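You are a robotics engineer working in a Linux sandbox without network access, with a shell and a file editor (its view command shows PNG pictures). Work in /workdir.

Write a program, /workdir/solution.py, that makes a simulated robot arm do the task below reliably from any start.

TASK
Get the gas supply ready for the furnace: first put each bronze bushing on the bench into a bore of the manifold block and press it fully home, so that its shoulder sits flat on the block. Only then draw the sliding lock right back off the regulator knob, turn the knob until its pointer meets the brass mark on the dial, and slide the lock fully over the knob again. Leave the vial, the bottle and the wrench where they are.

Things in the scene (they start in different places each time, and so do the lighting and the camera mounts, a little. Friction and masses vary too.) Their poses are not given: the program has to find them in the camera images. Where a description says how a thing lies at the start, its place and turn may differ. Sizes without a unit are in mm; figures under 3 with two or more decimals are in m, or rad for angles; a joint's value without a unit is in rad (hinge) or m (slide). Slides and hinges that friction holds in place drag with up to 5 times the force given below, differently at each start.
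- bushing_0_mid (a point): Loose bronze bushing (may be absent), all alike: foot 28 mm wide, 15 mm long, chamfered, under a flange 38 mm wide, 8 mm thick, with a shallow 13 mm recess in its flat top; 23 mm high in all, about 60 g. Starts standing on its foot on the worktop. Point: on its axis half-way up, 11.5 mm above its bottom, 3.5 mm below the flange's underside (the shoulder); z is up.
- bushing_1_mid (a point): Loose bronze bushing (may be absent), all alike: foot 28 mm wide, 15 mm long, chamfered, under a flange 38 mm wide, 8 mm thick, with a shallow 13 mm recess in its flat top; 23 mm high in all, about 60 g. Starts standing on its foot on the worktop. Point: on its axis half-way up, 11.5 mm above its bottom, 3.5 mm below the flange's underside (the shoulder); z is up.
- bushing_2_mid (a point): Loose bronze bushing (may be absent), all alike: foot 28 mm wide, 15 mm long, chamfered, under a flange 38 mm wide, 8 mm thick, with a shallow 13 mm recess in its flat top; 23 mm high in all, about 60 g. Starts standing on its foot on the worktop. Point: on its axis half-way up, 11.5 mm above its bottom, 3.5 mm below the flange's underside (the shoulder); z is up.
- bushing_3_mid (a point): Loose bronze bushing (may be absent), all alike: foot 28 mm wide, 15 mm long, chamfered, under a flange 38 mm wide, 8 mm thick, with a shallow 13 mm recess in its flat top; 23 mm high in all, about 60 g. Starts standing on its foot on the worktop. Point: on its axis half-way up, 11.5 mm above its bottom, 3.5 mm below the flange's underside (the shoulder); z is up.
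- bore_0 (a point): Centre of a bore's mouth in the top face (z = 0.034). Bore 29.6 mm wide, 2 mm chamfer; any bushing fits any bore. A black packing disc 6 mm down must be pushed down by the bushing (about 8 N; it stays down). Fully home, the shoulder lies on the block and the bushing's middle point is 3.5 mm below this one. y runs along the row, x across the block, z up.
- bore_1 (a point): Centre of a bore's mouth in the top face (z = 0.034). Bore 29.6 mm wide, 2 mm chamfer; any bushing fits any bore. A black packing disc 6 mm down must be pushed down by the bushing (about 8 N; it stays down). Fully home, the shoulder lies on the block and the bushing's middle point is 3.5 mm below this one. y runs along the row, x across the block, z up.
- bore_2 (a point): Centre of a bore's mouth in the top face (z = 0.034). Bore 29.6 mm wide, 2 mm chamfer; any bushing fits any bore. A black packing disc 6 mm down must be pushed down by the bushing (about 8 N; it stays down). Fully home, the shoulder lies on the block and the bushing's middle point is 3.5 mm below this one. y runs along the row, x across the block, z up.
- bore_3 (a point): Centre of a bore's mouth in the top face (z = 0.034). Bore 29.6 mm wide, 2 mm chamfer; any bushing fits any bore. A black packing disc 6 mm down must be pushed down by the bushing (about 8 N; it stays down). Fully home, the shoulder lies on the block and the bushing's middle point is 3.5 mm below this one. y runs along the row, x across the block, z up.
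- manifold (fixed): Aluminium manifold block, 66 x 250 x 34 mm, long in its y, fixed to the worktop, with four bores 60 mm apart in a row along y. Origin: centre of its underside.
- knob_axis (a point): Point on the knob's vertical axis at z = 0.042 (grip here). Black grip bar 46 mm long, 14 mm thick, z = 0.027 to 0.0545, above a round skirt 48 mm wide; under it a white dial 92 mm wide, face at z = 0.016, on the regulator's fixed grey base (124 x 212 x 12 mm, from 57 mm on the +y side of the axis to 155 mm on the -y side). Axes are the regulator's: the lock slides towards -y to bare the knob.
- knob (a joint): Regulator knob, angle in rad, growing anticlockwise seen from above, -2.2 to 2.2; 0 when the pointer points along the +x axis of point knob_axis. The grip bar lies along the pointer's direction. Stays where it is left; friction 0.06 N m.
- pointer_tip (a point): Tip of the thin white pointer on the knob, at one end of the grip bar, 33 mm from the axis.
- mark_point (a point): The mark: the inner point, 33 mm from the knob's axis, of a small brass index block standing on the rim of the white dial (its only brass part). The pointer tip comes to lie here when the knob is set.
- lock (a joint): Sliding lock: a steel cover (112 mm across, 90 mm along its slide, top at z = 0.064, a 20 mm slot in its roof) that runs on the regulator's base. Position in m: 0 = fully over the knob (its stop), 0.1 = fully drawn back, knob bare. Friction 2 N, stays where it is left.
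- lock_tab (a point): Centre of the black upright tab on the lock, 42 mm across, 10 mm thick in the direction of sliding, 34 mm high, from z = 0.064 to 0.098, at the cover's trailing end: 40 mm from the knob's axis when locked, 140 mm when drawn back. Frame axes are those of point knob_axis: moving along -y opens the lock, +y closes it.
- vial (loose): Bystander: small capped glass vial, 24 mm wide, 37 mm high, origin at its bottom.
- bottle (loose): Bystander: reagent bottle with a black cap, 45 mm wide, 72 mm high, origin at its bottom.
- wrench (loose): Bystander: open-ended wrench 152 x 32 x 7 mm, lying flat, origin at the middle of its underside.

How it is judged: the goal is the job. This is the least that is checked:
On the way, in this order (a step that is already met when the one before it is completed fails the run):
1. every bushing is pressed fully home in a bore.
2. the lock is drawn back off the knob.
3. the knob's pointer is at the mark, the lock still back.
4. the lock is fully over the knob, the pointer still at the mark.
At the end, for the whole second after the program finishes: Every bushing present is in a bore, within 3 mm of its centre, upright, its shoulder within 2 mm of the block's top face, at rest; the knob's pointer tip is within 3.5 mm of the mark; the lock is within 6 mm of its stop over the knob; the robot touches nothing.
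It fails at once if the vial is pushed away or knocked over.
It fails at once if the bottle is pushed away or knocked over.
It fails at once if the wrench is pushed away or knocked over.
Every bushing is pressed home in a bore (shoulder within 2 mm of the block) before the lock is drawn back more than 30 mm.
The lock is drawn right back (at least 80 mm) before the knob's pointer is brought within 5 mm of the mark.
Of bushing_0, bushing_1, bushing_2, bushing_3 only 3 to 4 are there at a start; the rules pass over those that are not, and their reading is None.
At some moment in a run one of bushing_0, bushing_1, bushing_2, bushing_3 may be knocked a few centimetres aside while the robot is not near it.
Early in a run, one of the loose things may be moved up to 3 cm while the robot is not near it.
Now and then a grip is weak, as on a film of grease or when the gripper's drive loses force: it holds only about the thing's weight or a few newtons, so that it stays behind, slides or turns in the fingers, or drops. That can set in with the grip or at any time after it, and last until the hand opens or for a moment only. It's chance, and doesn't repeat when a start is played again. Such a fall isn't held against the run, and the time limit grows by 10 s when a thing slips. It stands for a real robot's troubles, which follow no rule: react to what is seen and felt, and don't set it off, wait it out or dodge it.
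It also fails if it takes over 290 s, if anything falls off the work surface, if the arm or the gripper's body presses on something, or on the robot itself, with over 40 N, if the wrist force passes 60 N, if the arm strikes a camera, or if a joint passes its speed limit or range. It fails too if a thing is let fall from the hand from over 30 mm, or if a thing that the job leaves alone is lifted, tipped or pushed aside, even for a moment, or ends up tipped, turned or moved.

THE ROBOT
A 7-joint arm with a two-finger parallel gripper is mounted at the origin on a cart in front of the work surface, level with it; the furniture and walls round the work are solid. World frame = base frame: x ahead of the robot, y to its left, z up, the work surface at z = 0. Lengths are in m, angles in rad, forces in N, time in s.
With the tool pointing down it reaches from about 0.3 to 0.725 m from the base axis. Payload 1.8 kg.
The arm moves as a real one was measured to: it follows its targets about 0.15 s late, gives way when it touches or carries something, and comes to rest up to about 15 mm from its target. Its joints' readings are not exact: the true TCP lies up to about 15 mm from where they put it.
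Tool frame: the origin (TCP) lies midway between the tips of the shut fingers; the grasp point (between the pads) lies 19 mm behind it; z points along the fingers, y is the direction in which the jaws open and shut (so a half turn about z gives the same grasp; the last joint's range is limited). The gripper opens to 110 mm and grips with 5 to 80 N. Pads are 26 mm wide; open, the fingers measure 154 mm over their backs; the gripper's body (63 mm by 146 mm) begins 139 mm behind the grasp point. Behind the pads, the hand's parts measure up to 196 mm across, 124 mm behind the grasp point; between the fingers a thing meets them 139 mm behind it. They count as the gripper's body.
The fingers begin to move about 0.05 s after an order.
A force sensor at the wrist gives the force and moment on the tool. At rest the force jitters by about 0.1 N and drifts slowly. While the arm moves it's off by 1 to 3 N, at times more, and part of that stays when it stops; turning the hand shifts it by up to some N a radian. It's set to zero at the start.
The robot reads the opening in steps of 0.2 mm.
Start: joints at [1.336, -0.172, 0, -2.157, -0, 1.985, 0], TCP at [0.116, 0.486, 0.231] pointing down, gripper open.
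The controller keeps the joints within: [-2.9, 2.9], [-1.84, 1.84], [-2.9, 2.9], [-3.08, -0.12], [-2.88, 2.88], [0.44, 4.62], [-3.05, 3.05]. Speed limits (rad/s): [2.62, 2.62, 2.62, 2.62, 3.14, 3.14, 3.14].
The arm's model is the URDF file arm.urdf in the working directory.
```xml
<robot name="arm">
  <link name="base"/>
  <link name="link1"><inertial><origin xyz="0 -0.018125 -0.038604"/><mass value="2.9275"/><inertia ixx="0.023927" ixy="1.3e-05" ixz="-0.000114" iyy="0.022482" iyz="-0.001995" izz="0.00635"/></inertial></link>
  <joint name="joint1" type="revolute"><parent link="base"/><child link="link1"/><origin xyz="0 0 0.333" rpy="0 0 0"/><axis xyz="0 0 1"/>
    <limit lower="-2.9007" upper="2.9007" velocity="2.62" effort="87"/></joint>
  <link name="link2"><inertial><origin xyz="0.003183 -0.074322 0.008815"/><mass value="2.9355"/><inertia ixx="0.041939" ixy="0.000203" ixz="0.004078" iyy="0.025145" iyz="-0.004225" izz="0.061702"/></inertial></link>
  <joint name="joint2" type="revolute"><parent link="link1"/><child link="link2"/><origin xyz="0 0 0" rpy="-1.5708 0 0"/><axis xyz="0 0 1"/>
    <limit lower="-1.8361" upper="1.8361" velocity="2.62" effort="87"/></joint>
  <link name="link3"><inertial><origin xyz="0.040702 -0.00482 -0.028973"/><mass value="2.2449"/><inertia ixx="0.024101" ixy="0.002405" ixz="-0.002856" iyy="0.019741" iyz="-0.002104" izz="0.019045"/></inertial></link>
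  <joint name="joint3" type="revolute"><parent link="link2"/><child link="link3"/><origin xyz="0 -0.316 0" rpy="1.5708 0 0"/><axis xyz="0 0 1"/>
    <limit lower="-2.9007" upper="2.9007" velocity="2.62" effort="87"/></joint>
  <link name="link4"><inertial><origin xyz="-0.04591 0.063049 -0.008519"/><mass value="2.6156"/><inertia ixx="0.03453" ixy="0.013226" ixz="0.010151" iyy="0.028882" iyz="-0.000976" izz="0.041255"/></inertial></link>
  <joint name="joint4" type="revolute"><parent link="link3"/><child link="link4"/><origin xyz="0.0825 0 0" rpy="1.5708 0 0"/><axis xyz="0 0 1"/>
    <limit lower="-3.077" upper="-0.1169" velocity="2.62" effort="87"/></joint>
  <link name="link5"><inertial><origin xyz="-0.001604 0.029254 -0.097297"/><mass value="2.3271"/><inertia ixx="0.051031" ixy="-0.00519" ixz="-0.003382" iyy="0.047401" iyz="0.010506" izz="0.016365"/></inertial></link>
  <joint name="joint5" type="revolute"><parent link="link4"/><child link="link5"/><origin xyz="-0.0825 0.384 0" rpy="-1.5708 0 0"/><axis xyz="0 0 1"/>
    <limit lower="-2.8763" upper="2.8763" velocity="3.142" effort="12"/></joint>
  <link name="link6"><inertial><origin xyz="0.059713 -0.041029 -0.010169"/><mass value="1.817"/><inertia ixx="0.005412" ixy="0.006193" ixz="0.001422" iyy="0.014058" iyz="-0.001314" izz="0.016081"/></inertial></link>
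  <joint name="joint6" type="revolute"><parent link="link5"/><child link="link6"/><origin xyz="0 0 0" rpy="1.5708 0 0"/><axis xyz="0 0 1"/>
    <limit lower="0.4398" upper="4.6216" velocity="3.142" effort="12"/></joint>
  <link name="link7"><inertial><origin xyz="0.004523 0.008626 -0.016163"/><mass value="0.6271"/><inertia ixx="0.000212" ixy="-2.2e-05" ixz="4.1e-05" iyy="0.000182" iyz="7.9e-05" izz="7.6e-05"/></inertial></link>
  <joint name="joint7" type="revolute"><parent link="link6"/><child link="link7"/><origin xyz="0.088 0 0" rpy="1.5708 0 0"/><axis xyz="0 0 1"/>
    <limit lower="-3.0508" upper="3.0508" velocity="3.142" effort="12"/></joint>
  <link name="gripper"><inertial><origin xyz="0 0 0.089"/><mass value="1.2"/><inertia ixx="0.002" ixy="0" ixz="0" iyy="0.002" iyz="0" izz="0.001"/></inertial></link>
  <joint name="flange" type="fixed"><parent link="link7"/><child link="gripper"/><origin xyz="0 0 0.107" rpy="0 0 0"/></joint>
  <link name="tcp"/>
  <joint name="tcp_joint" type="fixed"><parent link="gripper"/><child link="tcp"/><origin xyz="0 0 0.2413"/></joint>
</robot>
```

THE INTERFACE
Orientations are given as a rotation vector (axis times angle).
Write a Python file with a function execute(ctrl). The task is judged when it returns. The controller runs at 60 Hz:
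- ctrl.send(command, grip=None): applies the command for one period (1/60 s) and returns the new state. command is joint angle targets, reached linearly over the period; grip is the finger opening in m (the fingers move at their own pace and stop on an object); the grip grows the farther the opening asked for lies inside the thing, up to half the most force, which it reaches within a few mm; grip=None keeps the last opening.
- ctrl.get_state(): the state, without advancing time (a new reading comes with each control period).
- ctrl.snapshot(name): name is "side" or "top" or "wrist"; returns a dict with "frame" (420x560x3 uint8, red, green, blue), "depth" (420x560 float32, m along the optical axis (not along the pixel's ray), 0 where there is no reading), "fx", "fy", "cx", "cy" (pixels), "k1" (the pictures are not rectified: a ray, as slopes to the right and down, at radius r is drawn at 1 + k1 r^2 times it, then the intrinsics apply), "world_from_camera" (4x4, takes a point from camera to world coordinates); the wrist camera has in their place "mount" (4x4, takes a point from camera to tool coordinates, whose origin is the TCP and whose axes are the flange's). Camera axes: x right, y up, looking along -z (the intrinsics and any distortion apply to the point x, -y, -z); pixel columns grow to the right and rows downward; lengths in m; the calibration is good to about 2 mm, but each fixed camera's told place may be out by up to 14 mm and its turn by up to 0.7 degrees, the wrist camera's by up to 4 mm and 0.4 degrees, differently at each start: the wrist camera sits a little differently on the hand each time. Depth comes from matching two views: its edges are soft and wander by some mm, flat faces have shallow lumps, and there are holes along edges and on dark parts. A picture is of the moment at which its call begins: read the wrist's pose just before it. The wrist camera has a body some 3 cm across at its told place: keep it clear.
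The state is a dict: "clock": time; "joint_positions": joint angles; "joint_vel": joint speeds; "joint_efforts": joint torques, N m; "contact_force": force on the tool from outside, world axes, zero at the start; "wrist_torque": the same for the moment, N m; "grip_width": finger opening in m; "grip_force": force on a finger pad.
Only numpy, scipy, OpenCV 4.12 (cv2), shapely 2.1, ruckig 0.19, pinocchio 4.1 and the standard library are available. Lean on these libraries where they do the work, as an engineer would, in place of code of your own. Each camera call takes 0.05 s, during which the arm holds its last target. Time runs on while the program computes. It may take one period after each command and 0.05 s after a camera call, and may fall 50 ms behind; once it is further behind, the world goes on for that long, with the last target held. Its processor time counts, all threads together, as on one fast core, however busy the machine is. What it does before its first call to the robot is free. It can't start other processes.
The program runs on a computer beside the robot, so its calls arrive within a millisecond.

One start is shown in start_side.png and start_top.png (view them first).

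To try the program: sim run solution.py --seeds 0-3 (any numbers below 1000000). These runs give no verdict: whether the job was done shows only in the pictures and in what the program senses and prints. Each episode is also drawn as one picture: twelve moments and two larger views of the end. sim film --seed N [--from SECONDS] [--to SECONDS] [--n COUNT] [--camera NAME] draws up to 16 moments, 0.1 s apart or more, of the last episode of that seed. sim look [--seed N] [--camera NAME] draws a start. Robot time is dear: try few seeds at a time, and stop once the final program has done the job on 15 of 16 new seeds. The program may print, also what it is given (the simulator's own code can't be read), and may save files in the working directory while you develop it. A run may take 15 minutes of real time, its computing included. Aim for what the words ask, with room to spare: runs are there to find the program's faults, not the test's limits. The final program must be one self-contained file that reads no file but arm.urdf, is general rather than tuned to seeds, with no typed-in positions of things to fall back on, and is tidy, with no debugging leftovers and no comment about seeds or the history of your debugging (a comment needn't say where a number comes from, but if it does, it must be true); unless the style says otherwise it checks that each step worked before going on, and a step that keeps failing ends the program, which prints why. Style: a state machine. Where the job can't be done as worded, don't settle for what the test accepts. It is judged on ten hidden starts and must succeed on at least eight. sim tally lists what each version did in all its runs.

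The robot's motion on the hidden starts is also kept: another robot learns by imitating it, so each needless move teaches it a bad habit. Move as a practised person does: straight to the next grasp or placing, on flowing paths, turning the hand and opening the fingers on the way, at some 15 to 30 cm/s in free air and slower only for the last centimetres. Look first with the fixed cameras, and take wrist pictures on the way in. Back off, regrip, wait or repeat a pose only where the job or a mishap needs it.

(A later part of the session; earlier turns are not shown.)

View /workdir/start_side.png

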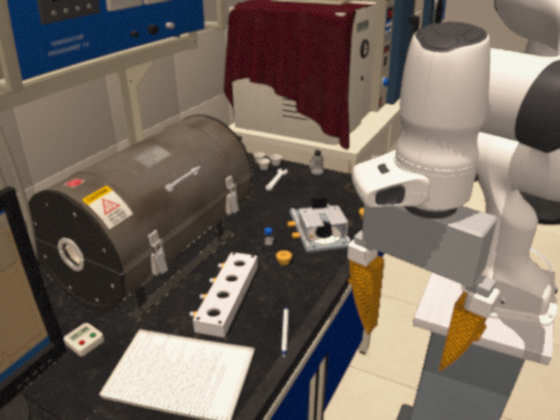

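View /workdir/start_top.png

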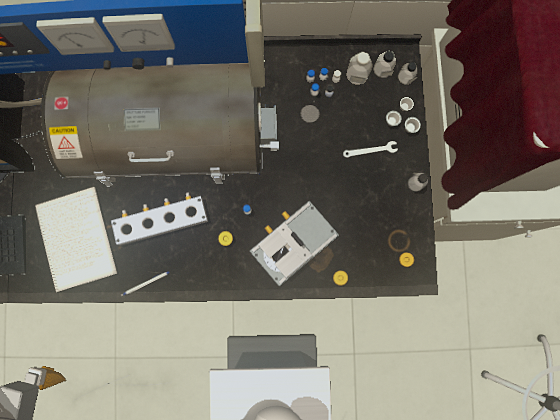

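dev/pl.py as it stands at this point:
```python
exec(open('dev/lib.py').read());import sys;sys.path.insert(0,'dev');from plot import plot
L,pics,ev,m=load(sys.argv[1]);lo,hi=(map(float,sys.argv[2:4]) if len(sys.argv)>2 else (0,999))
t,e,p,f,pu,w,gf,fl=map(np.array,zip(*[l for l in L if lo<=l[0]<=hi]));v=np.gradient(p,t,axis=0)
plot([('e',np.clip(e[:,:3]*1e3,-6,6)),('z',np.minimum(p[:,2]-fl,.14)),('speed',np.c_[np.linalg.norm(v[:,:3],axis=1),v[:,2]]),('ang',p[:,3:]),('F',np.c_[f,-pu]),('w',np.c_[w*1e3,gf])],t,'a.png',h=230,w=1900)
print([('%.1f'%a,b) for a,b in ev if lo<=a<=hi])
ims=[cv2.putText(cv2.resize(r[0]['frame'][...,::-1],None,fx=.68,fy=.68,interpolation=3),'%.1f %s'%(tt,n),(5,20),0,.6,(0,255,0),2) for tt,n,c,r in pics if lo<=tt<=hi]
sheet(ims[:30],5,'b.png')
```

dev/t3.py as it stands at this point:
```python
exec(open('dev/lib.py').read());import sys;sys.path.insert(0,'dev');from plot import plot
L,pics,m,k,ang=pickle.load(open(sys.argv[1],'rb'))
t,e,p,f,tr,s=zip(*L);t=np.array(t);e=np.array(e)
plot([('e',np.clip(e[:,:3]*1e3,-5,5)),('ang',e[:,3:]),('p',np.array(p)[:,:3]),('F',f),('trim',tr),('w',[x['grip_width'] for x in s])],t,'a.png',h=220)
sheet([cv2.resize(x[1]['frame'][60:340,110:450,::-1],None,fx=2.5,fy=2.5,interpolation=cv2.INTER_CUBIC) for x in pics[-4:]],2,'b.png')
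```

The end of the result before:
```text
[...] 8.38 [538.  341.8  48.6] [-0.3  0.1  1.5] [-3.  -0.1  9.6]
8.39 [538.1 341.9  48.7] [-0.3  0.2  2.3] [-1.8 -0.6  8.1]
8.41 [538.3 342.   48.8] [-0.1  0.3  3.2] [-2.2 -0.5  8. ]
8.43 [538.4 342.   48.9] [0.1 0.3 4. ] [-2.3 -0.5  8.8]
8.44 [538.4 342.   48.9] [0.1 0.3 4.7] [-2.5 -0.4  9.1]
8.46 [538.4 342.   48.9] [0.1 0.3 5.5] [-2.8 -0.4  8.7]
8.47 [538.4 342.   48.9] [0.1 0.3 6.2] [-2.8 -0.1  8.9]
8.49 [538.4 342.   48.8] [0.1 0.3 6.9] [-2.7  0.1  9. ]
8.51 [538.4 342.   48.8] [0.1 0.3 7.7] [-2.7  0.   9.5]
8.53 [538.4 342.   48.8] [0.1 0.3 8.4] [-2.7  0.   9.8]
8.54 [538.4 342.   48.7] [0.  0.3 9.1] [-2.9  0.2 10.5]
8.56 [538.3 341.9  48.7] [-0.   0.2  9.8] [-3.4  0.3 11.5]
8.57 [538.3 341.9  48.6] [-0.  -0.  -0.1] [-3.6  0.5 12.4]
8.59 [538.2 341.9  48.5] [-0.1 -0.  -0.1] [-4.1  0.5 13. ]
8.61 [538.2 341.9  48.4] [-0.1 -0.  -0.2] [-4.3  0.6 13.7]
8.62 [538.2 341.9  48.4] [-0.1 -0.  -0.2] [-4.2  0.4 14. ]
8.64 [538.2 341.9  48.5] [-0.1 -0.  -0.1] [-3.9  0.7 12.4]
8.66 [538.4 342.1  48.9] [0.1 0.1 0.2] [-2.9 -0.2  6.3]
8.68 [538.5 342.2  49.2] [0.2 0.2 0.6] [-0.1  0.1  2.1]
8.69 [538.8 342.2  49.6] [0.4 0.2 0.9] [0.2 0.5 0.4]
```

```bash
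cd /workdir && cat > dev/t_dr.py <<'E'
exec(open('dev/lib.py').read());import sys
L,pics,ev,m=load('31839')
v=mkview(pics[1],m);blk=find_plate(v,BLOCK_SIZE,BLOCK_TOP,BORE_OFFSETS);ax,tn=find_regulator(v);sl=heading(tn+np.pi/2)
s=Space(v,[(rectangle(blk[0],np.add(BLOCK_SIZE,.02),blk[1]),BLOCK_TOP+.03),(rectangle(ax-BASE_TO_AXIS*sl,np.add(BASE_SIZE,.02),tn),TAB_TOP+.015)])
s.furnish([]);print(v.pose[:3,3],[b for b in v.bushings])
t=min(v.bushings,key=lambda b:b.xy[1]).xy
ys=np.arctan2(t[1],t[0])/2+np.arange(-1.7,1.71,.2)
for lean in (0,.18):
  P=np.array([make_pose(t,.0157,y,lean) for y in ys])
  print(np.c_[ys,s.clearance(P,PICK_OPENING),s.safe_height(P,PICK_OPENING,0)].T.round(3))
im=cv2.applyColorMap(np.clip(s.seen*500,0,255).astype(np.uint8),cv2.COLORMAP_JET);k=8
im=cv2.resize(im,None,fx=k,fy=k,interpolation=0)
for p in s.place(np.array([make_pose(t,.0157,ys[8],0)]),PICK_OPENING)[0]:
    c=((p[:2]-Grid.LOW)/.004+.5)*k;cv2.circle(im,(int(c[1]),int(c[0])),3,(255,255,255) if p[2]<.2 else (0,0,0),-1)
a=im[75*k:175*k,10*k:110*k][::-1,::-1]
h=cv2.applyColorMap(np.clip(np.nan_to_num(v.height)*500,0,255).astype(np.uint8),cv2.COLORMAP_JET)
sheet([a,cv2.resize(v.rgb[90:290,360:560,::-1],(800,800)),cv2.resize(h[90:290,360:560],(800,800))],3)
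E
python3 dev/t_dr.py
```

View /workdir/a.png

```text
[ 0.3502 -0.0259  1.3888] [Bushing(xy=array([ 0.396 , -0.3316]), top=np.float32(0.019350052)), Bushing(xy=array([ 0.4294, -0.1828]), top=np.float32(0.018296601)), Bushing(xy=array([ 0.4712, -0.0736]), top=np.float32(0.022408543)), Bushing(xy=array([ 0.554 , -0.4355]), top=np.float32(0.015576312))]
[[-2.033 -1.833 -1.633 -1.433 -1.233 -1.033 -0.833 -0.633 -0.433 -0.233 -0.033  0.167  0.367  0.567  0.767  0.967  1.167  1.367]
 [ 0.     0.     0.     0.     0.     0.     0.     0.     0.     0.     0.     0.     0.     0.     0.     0.     0.     0.   ]
 [ 0.386  0.371  0.342  0.349  0.349  0.346  0.341  0.325  0.171  0.245  0.38   0.426  0.457  0.451  0.457  0.445  0.381  0.345]]
[[-2.033 -1.833 -1.633 -1.433 -1.233 -1.033 -0.833 -0.633 -0.433 -0.233 -0.033  0.167  0.367  0.567  0.767  0.967  1.167  1.367]
 [ 0.     0.     0.     0.     0.     0.     0.004  0.006  0.008  0.006  0.     0.     0.     0.     0.     0.     0.     0.   ]
 [ 0.288  0.233  0.233  0.304  0.23   0.14   0.116  0.051  0.105  0.139  0.229  0.28   0.395  0.452  0.461  0.466  0.454  0.423]]
```

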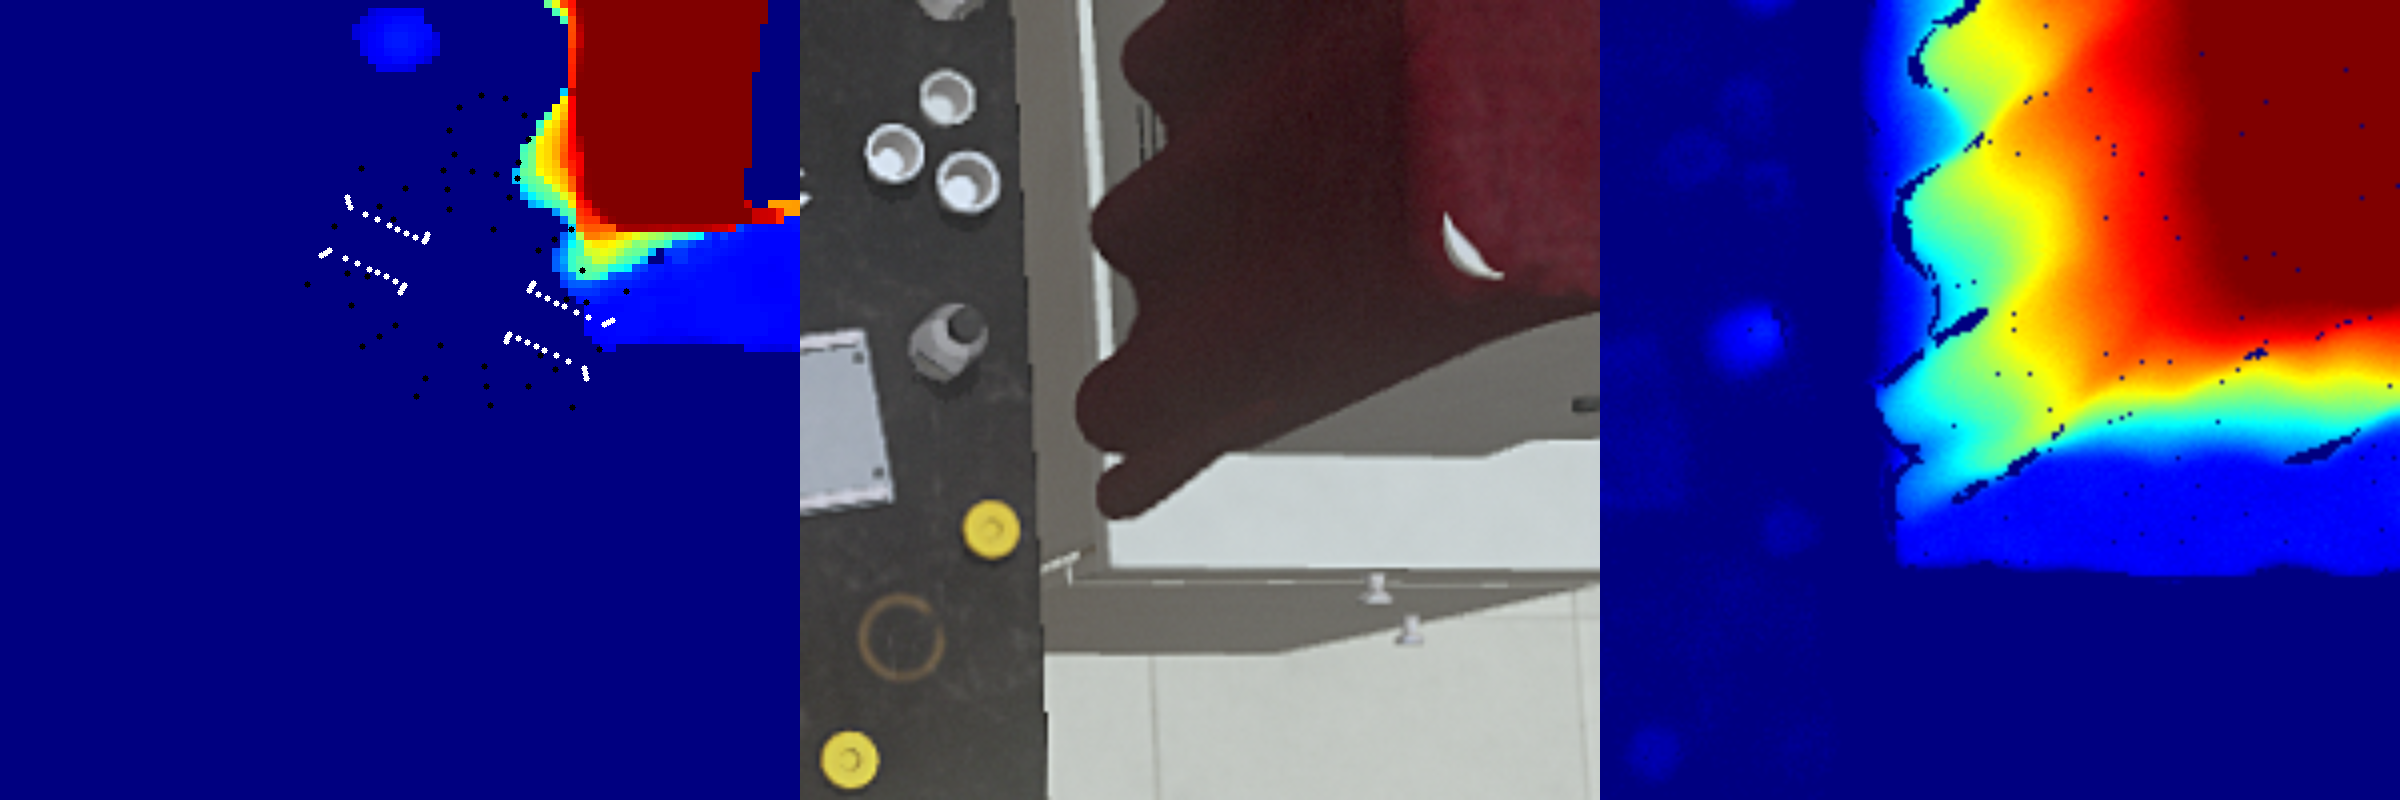

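```bash
cd /workdir && cat > dev/probe_tail.py <<'E'

def execute(ctrl):
    np.set_printoptions(precision=3,suppress=True)
    j=Job(ctrl);a=j.arm;j.survey();a.opening=0.0
    a.run(a.aim(make_pose((.4,0),.25,0),FAST).end-.3)
    a.run(a.aim(make_pose((.45,-.33),.2,-.5),FAST).end);a.opening=.08;a.run(a.now+.5)
    v=j.look();print('wrist',[b.xy for b in v.bushings],'top',[b.xy for b in j.loose],j.floor);a.opening=0.
    def probe(xy,z,yaw,d):
        p=make_pose(xy,z,yaw,.6)
        if not a.reaches(p):print('no reach',p);return
        a.run(a.aim(p,FAST).end+.1);f=a.force
        hit=a.run(a.add(moved(heading(yaw)*d),(.04,.35,4)).end,lambda:np.linalg.norm(a.force-f)>4)
        print(hit,a.pose()[:3],a.force-f);a.halt();a.run(a.aim(p,FAST).end-.1)
    for x,z in((.60,.14),(.60,.25),(.60,.36),(.60,.47),(.66,.36),(.53,.36)):probe((x,-.40),z,-1.4,.13)
    a.run(a.aim(make_pose((.44,-.42),.36,-.8,.6),FAST).end)
    for y,z in((-.53,.36),(-.53,.22)):probe((.46,y),z,-.1,.13)
E
cat solution.py dev/probe_tail.py > dev/probe.py; sim run dev/probe.py --seeds 100
```

```text
seed 100: ran (47.28 s, 0.2 s of it while the program computed)
  peaks (forces smoothed over 0.04 s; joint_speed as a share of its limit): {'wrist_N': 6.34, 'joint_speed': 0.7}
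  printed:
    wrist [array([ 0.478, -0.067]), array([ 0.398, -0.324]), array([ 0.554, -0.43 ])] top [array([ 0.396, -0.332]), array([ 0.429, -0.183]), array([ 0.471, -0.074]), array([ 0.554, -0.436])] 0.008237684746379311
    True [ 0.615 -0.487  0.14 ] [-1.515  3.708  1.208]
    True [ 0.615 -0.487  0.25 ] [-1.546  3.524  1.674]
    True [ 0.615 -0.487  0.36 ] [-1.778  4.316  1.29 ]
    True [ 0.615 -0.486  0.469] [-1.47   3.835  1.041]
    True [ 0.675 -0.487  0.36 ] [-0.83  4.03  1.46]
    False [ 0.552 -0.528  0.36 ] [ 0.356 -0.048  0.383]
    True [ 0.585 -0.543  0.36 ] [-3.814  0.764  1.526]
    True [ 0.586 -0.543  0.22 ] [-3.746  2.069  1.208]
seed 100 drawn, picture: /workdir/pics/film_72_100.png
1 run
```

```bash
cd /workdir && cat > dev/stop.py <<'E'

def TICK(j,ev):
    if len(j.loose)>1 and not hasattr(j,'y'):j.y=1
    if j.arm.now>STOP and not hasattr(j,'x'):
        j.x=1;raise GiveUp('debug stop')
def HOOK(j):
    s=j.survey
    def survey():
        r=s();j.loose=[min(j.loose,key=lambda b:b.xy[1])];return r
    j.survey=survey
STOP=9
E
cat dev/dbg.py dev/stop.py > dev/dbg_stop.py; sim run dev/dbg_stop.py --seeds 100 | tee o.txt; python3 dev/pl.py $(grep -o 'log [0-9]*' o.txt | cut -c5-) 2 9
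```

View /workdir/a.png

```text
seed 100: ran (10.97 s, 0.31 s of it while the program computed)
  peaks (forces smoothed over 0.04 s; joint_speed as a share of its limit): {'wrist_N': 37.5, 'joint_speed': 0.37}
  printed:
      4.7 big correction pick [ 0.0061 -0.0118 -0.0039 -0.0208]
    5.2 s: fingers landed on something.
      6.8 stray [ 0.5534 -0.4284  0.0187] [0.0116 0.016  0.9998] pick
    9.7 s: gave up in state pick: debug stop.
      log 31839 trim 0.0 [(0.3583, 'LAG 0.23'), (6.6917, 'LAG 0.12')]
      last [] vmax [0.09 0.27 0.   0.37 0.   0.08 0.06] 4.51 pick
seed 100 drawn, picture: /workdir/pics/film_73_100.png
1 run
[('5.2', 'search'), ('5.7', 'inspect'), ('6.7', 'LAG 0.12'), ('6.8', 'pick')]
```

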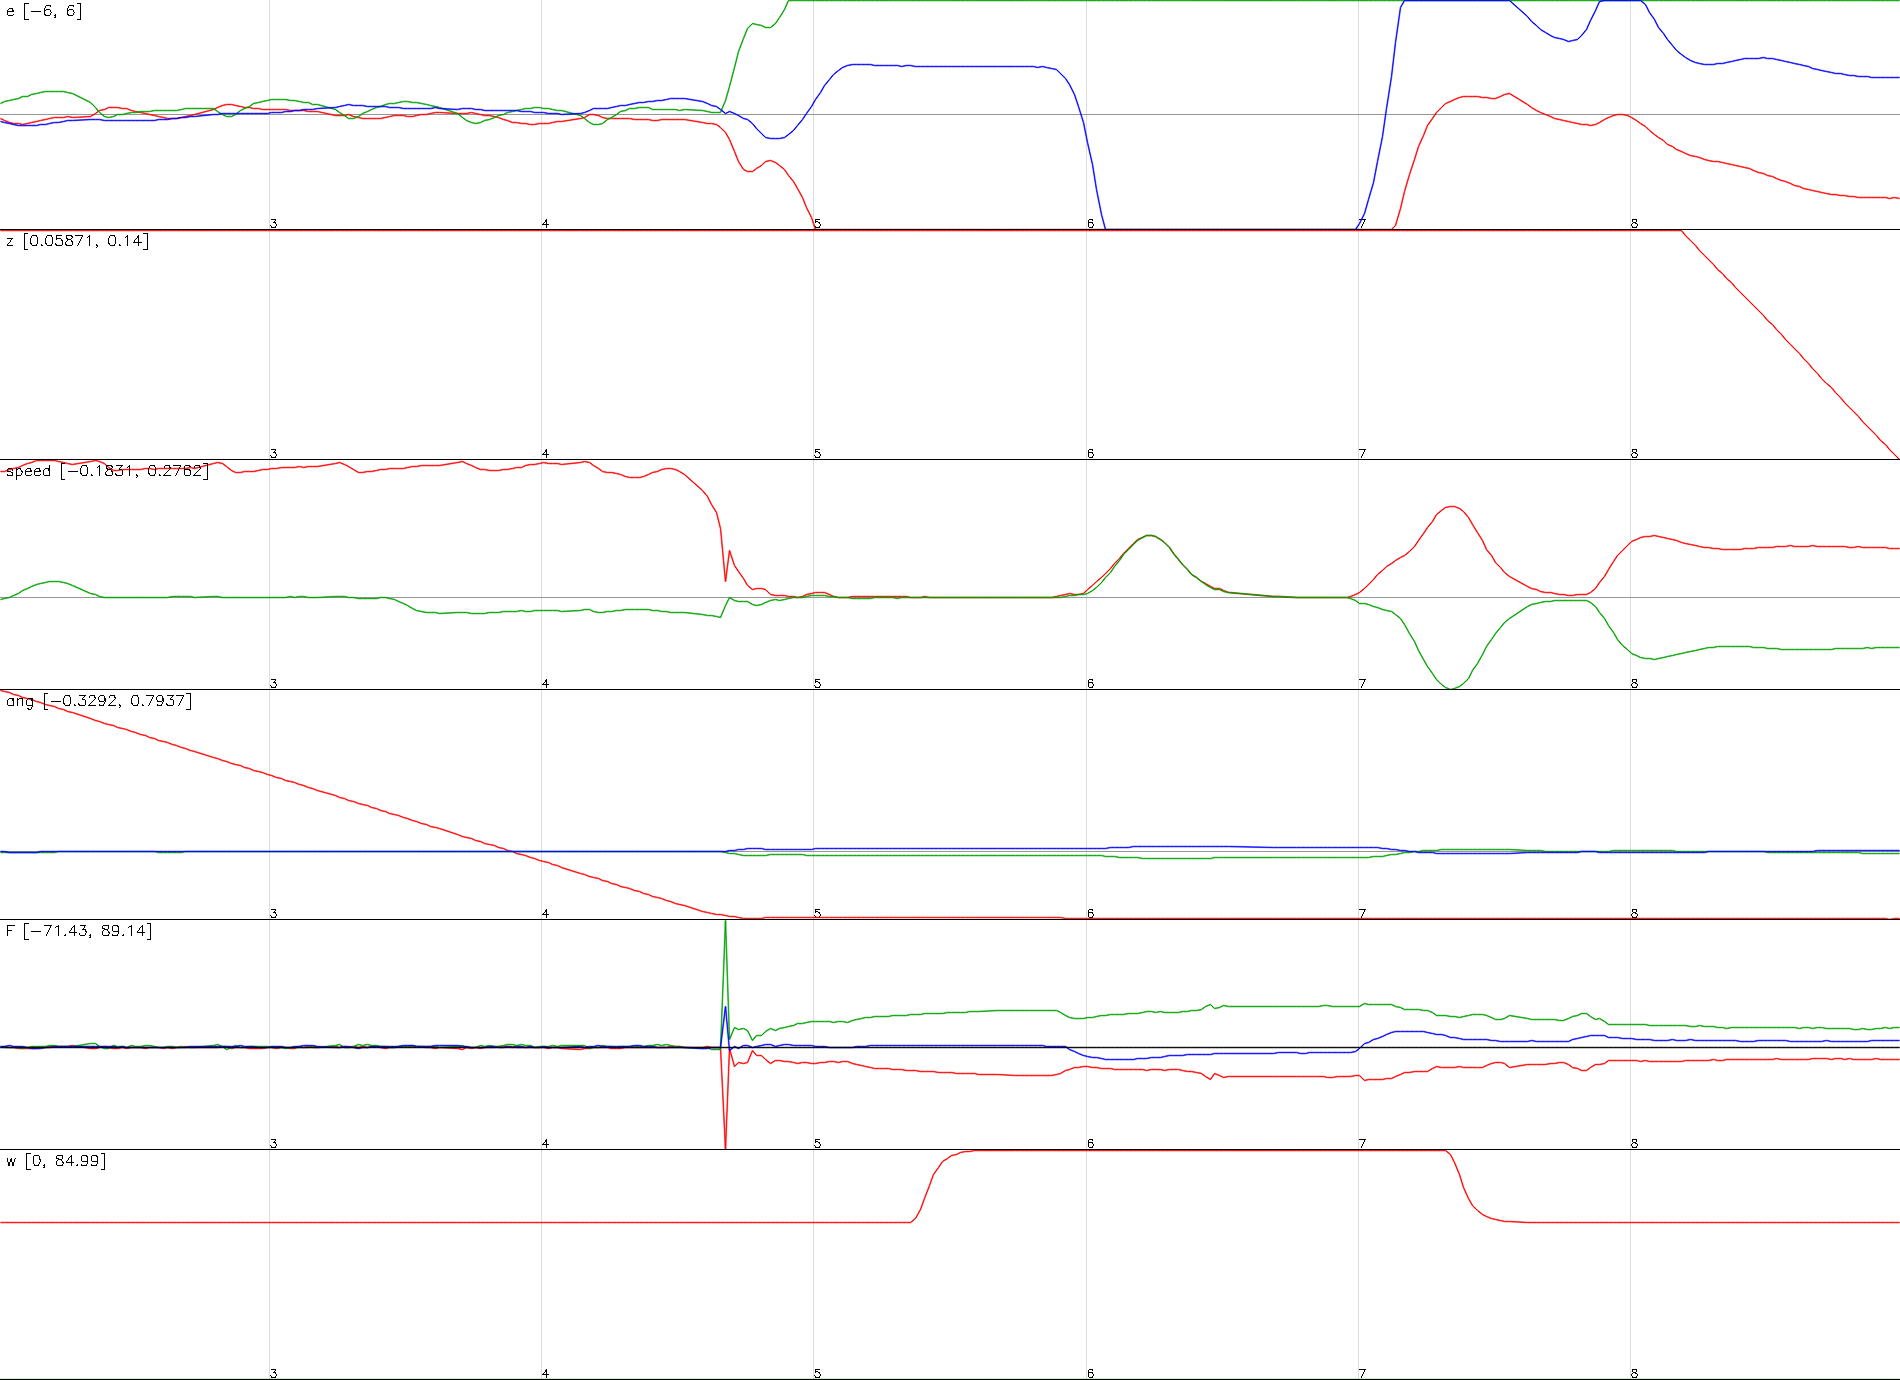

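```bash
cd /workdir && python3 - <<'E'
exec(open('dev/lib.py').read())
L,pics,ev,m=load('31839')
print(m)
for i,l in enumerate(L):
    if 4.6<l[0]<4.75 or l[0]>4.75 and i%12==0: print('%.2f'%l[0],np.round(l[2],3),np.round(l[3],1),round(l[5],3))
E
sim film --seed 100 --from 8.6 --to 9.5 --n 2; sim film --help; sim look --help
```

View /workdir/start_side.png

```text
[[ 0.0006  0.9752  0.2215  0.0753]
 [ 1.     -0.0005 -0.0006 -0.0217]
 [-0.0005  0.2215 -0.9752 -0.2215]
 [ 0.      0.      0.      1.    ]]
4.61 [ 0.545 -0.409  0.205 -0.296  0.    -0.001] [ 0.3 -0.4 -0.7] 0.058
4.62 [ 0.546 -0.412  0.205 -0.301  0.    -0.001] [-0.2 -1.6 -0.3] 0.058
4.64 [ 0.547 -0.415  0.204 -0.305  0.    -0.   ] [ 0.  -1.9 -0.4] 0.058
4.66 [ 0.548 -0.417  0.204 -0.31  -0.    -0.   ] [-0.2 -1.3 -0.3] 0.058
4.67 [ 0.548 -0.419  0.203 -0.312 -0.001  0.001] [-71.4  89.1  28.5] 0.058
4.69 [ 0.547 -0.417  0.203 -0.316 -0.007  0.005] [-1.2  5.4 -2.1] 0.058
4.71 [ 0.546 -0.416  0.203 -0.319 -0.01   0.009] [-13.5  14.    0.3] 0.058
4.72 [ 0.546 -0.416  0.203 -0.322 -0.013  0.011] [-10.9  12.6  -0.7] 0.058
4.74 [ 0.545 -0.415  0.203 -0.325 -0.016  0.013] [-11.5  13.    1. ] 0.058
4.88 [ 0.546 -0.415  0.201 -0.322 -0.015  0.013] [-9.7 13.1  1.1] 0.058
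5.08 [ 0.545 -0.414  0.202 -0.323 -0.018  0.016] [-10.1  17.5  -0.6] 0.058
5.28 [ 0.545 -0.414  0.201 -0.323 -0.018  0.015] [-15.2  21.7   1.3] 0.058
5.47 [ 0.546 -0.414  0.201 -0.323 -0.017  0.015] [-17.6  23.9   1.2] 0.081
5.78 [ 0.546 -0.415  0.201 -0.323 -0.017  0.015] [-19.8  25.7   1. ] 0.085
5.97 [ 0.546 -0.414  0.202 -0.328 -0.016  0.014] [-14.6  20.3  -4.4] 0.085
6.17 [ 0.543 -0.412  0.211 -0.328 -0.029  0.024] [-16.   23.7  -8.5] 0.085
6.38 [ 0.543 -0.41   0.232 -0.326 -0.032  0.027] [-16.7  25.   -5.2] 0.085
6.78 [ 0.544 -0.411  0.237 -0.326 -0.027  0.023] [-20.7  28.7  -4.1] 0.085
6.97 [ 0.544 -0.411  0.237 -0.326 -0.027  0.023] [-20.8  28.8  -3.7] 0.085
7.17 [ 0.55  -0.416  0.233 -0.326 -0.005  0.005] [-18.   26.6  11. ] 0.085
7.38 [ 0.555 -0.419  0.204 -0.325  0.011 -0.007] [-13.8  21.    6.1] 0.076
7.62 [ 0.554 -0.418  0.183 -0.325  0.006 -0.003] [-12.5  19.8   4.2] 0.058
7.83 [ 0.553 -0.417  0.181 -0.325  0.002 -0.001] [-16.1  23.3   6.9] 0.058
8.03 [ 0.553 -0.418  0.17  -0.326  0.006 -0.004] [-9.7 16.1  5.5] 0.058
8.22 [ 0.551 -0.419  0.146 -0.328  0.003 -0.001] [-9.4 14.4  5.1] 0.058
8.43 [ 0.551 -0.419  0.126 -0.328  0.001  0.001] [-8.6 13.5  4. ] 0.058
8.62 [ 0.55  -0.418  0.106 -0.329 -0.003  0.003] [-8.7 13.1  4.1] 0.058
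8.82 [ 0.549 -0.418  0.085 -0.329 -0.005  0.005] [-8.5 12.4  3.8] 0.058
9.03 [ 0.549 -0.418  0.065 -0.329 -0.007  0.006] [-9.7 14.3  5. ] 0.058
9.22 [ 0.549 -0.417  0.049 -0.329 -0.01   0.009] [-12.7  19.3   6.1] 0.058
9.43 [ 0.549 -0.418  0.042 -0.329 -0.009  0.008] [-12.8  19.7   6.1] 0.058
9.62 [ 0.55  -0.418  0.041 -0.329 -0.007  0.007] [-14.2  20.9   6.2] 0.058
picture: /workdir/pics/part_1_100.png
usage: sim film [-h] [--seed SEED] [--from START] [--to STOP] [--n N]
                [--camera CAMERA]

options:
  -h, --help       show this help message and exit
  --seed SEED
  --from START
  --to STOP
  --n N
  --camera CAMERA
usage: sim look [-h] [--seed SEED] [--camera CAMERA]

options:
  -h, --help       show this help message and exit
  --seed SEED
  --camera CAMERA
```

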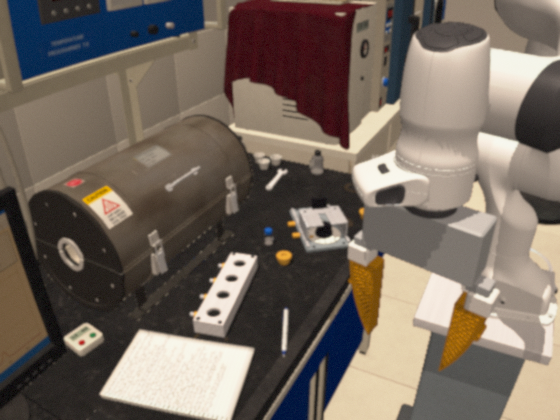

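View /workdir/pics/film_71_100.png

```bash
cd /workdir && ls -la data/run_31839*; python3 - <<'E'
exec(open('dev/lib.py').read())
p=pickle.load(open('data/run_31839_1.pkl','rb'))
for t,n,c,r in p:
    T=r[1];y,tl=hand_angles(T[:3,:3]);print('%.1f'%t,n,c,T[:3,3],'%.2f'%y,tl,round(r[2],4))
sheet([cv2.putText(cv2.resize(r[0]['frame'][...,::-1],None,fx=.68,fy=.68,interpolation=3),'%.1f %s'%(tt,n),(5,20),0,.6,(0,255,0),2) for tt,n,c,r in p],5,'b.png')
E
```

View /workdir/b.png

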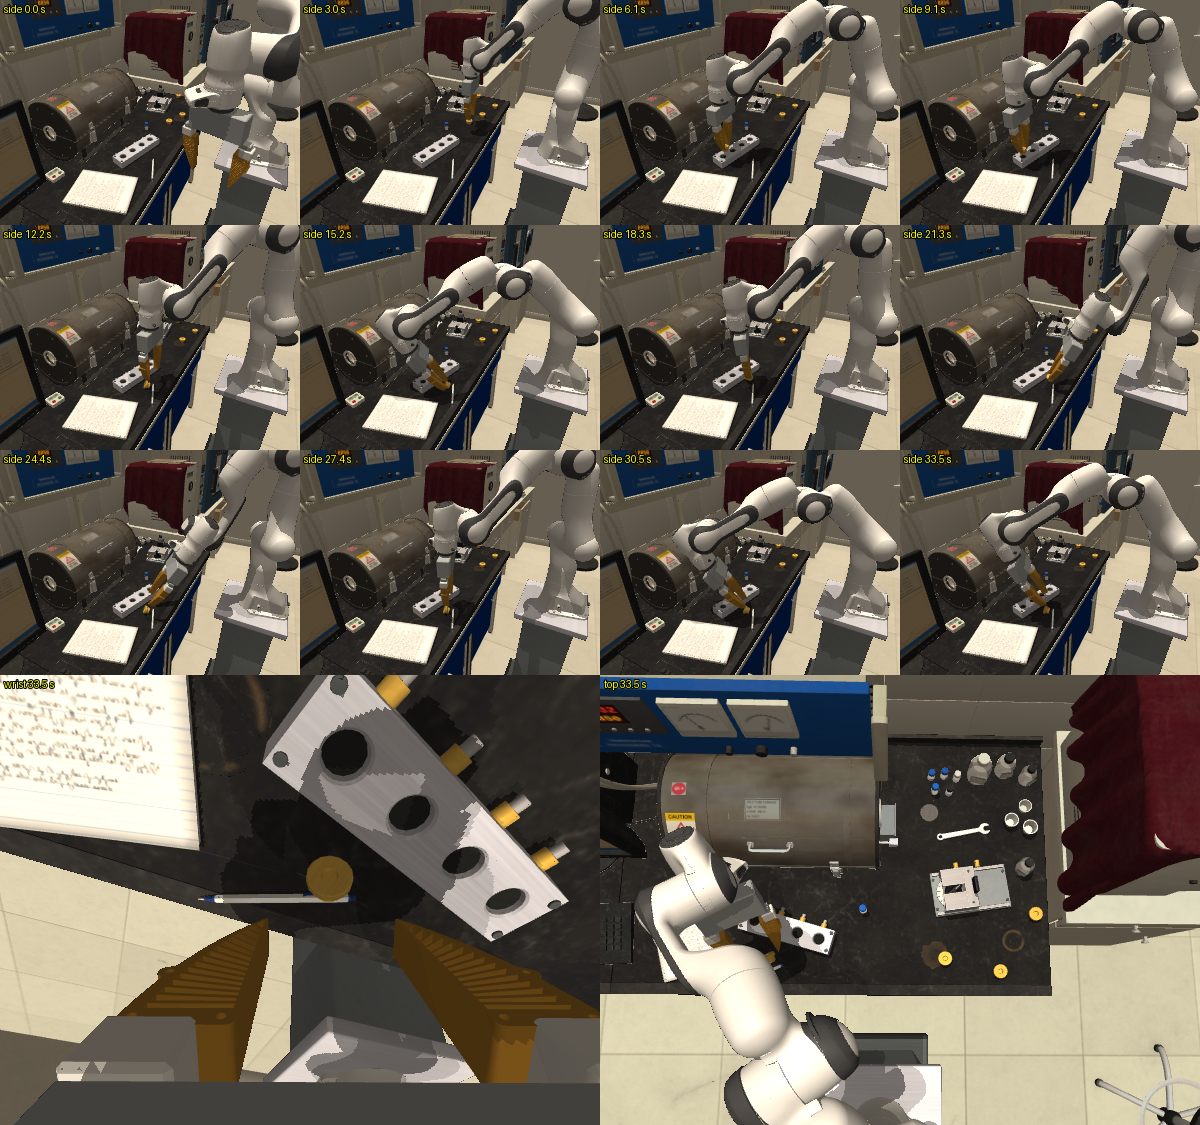

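```text
-rw-r--r-- 1 agent agent   138257 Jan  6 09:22 data/run_31839.pkl
-rw-r--r-- 1 agent agent 16471667 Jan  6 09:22 data/run_31839_0.pkl
-rw-r--r-- 1 agent agent 14118609 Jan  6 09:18 data/run_31839_1.pkl
14.0 stand_up wrist [0.4389 0.3011 0.0886] 0.36 [-0.2075 -0.1079] 0.058
14.4 stand_up wrist [0.4389 0.3029 0.0737] 0.44 [-0.4514 -0.2271] 0.058
21.9 stand_up wrist [0.4097 0.2887 0.0513] 0.46 [0.5327 0.2594] 0.0325
23.9 search wrist [0.4141 0.2965 0.0867] 0.47 [0.551  0.2773] 0.0846
24.0 search top [0.4141 0.2965 0.0867] 0.47 [0.551  0.2772] 0.085
27.5 inspect wrist [0.4275 0.3025 0.0884] 0.30 [0.0013 0.0001] 0.085
27.7 LAG 0.14 wrist [0.4275 0.3025 0.0884] 0.30 [0.0013 0.0001] 0.085
28.2 stand_up wrist [0.4282 0.3024 0.0889] 0.31 [-0.0332 -0.014 ] 0.0581
28.6 stand_up wrist [0.4328 0.3036 0.0878] 0.36 [-0.2496 -0.1121] 0.058
29.1 stand_up wrist [0.4387 0.3041 0.0731] 0.40 [-0.4742 -0.2146] 0.058
31.2 search wrist [0.4434 0.3055 0.0859] 0.43 [-0.5662 -0.2536] 0.0848
31.2 search top [0.4434 0.3055 0.0858] 0.43 [-0.5664 -0.2536] 0.085
```

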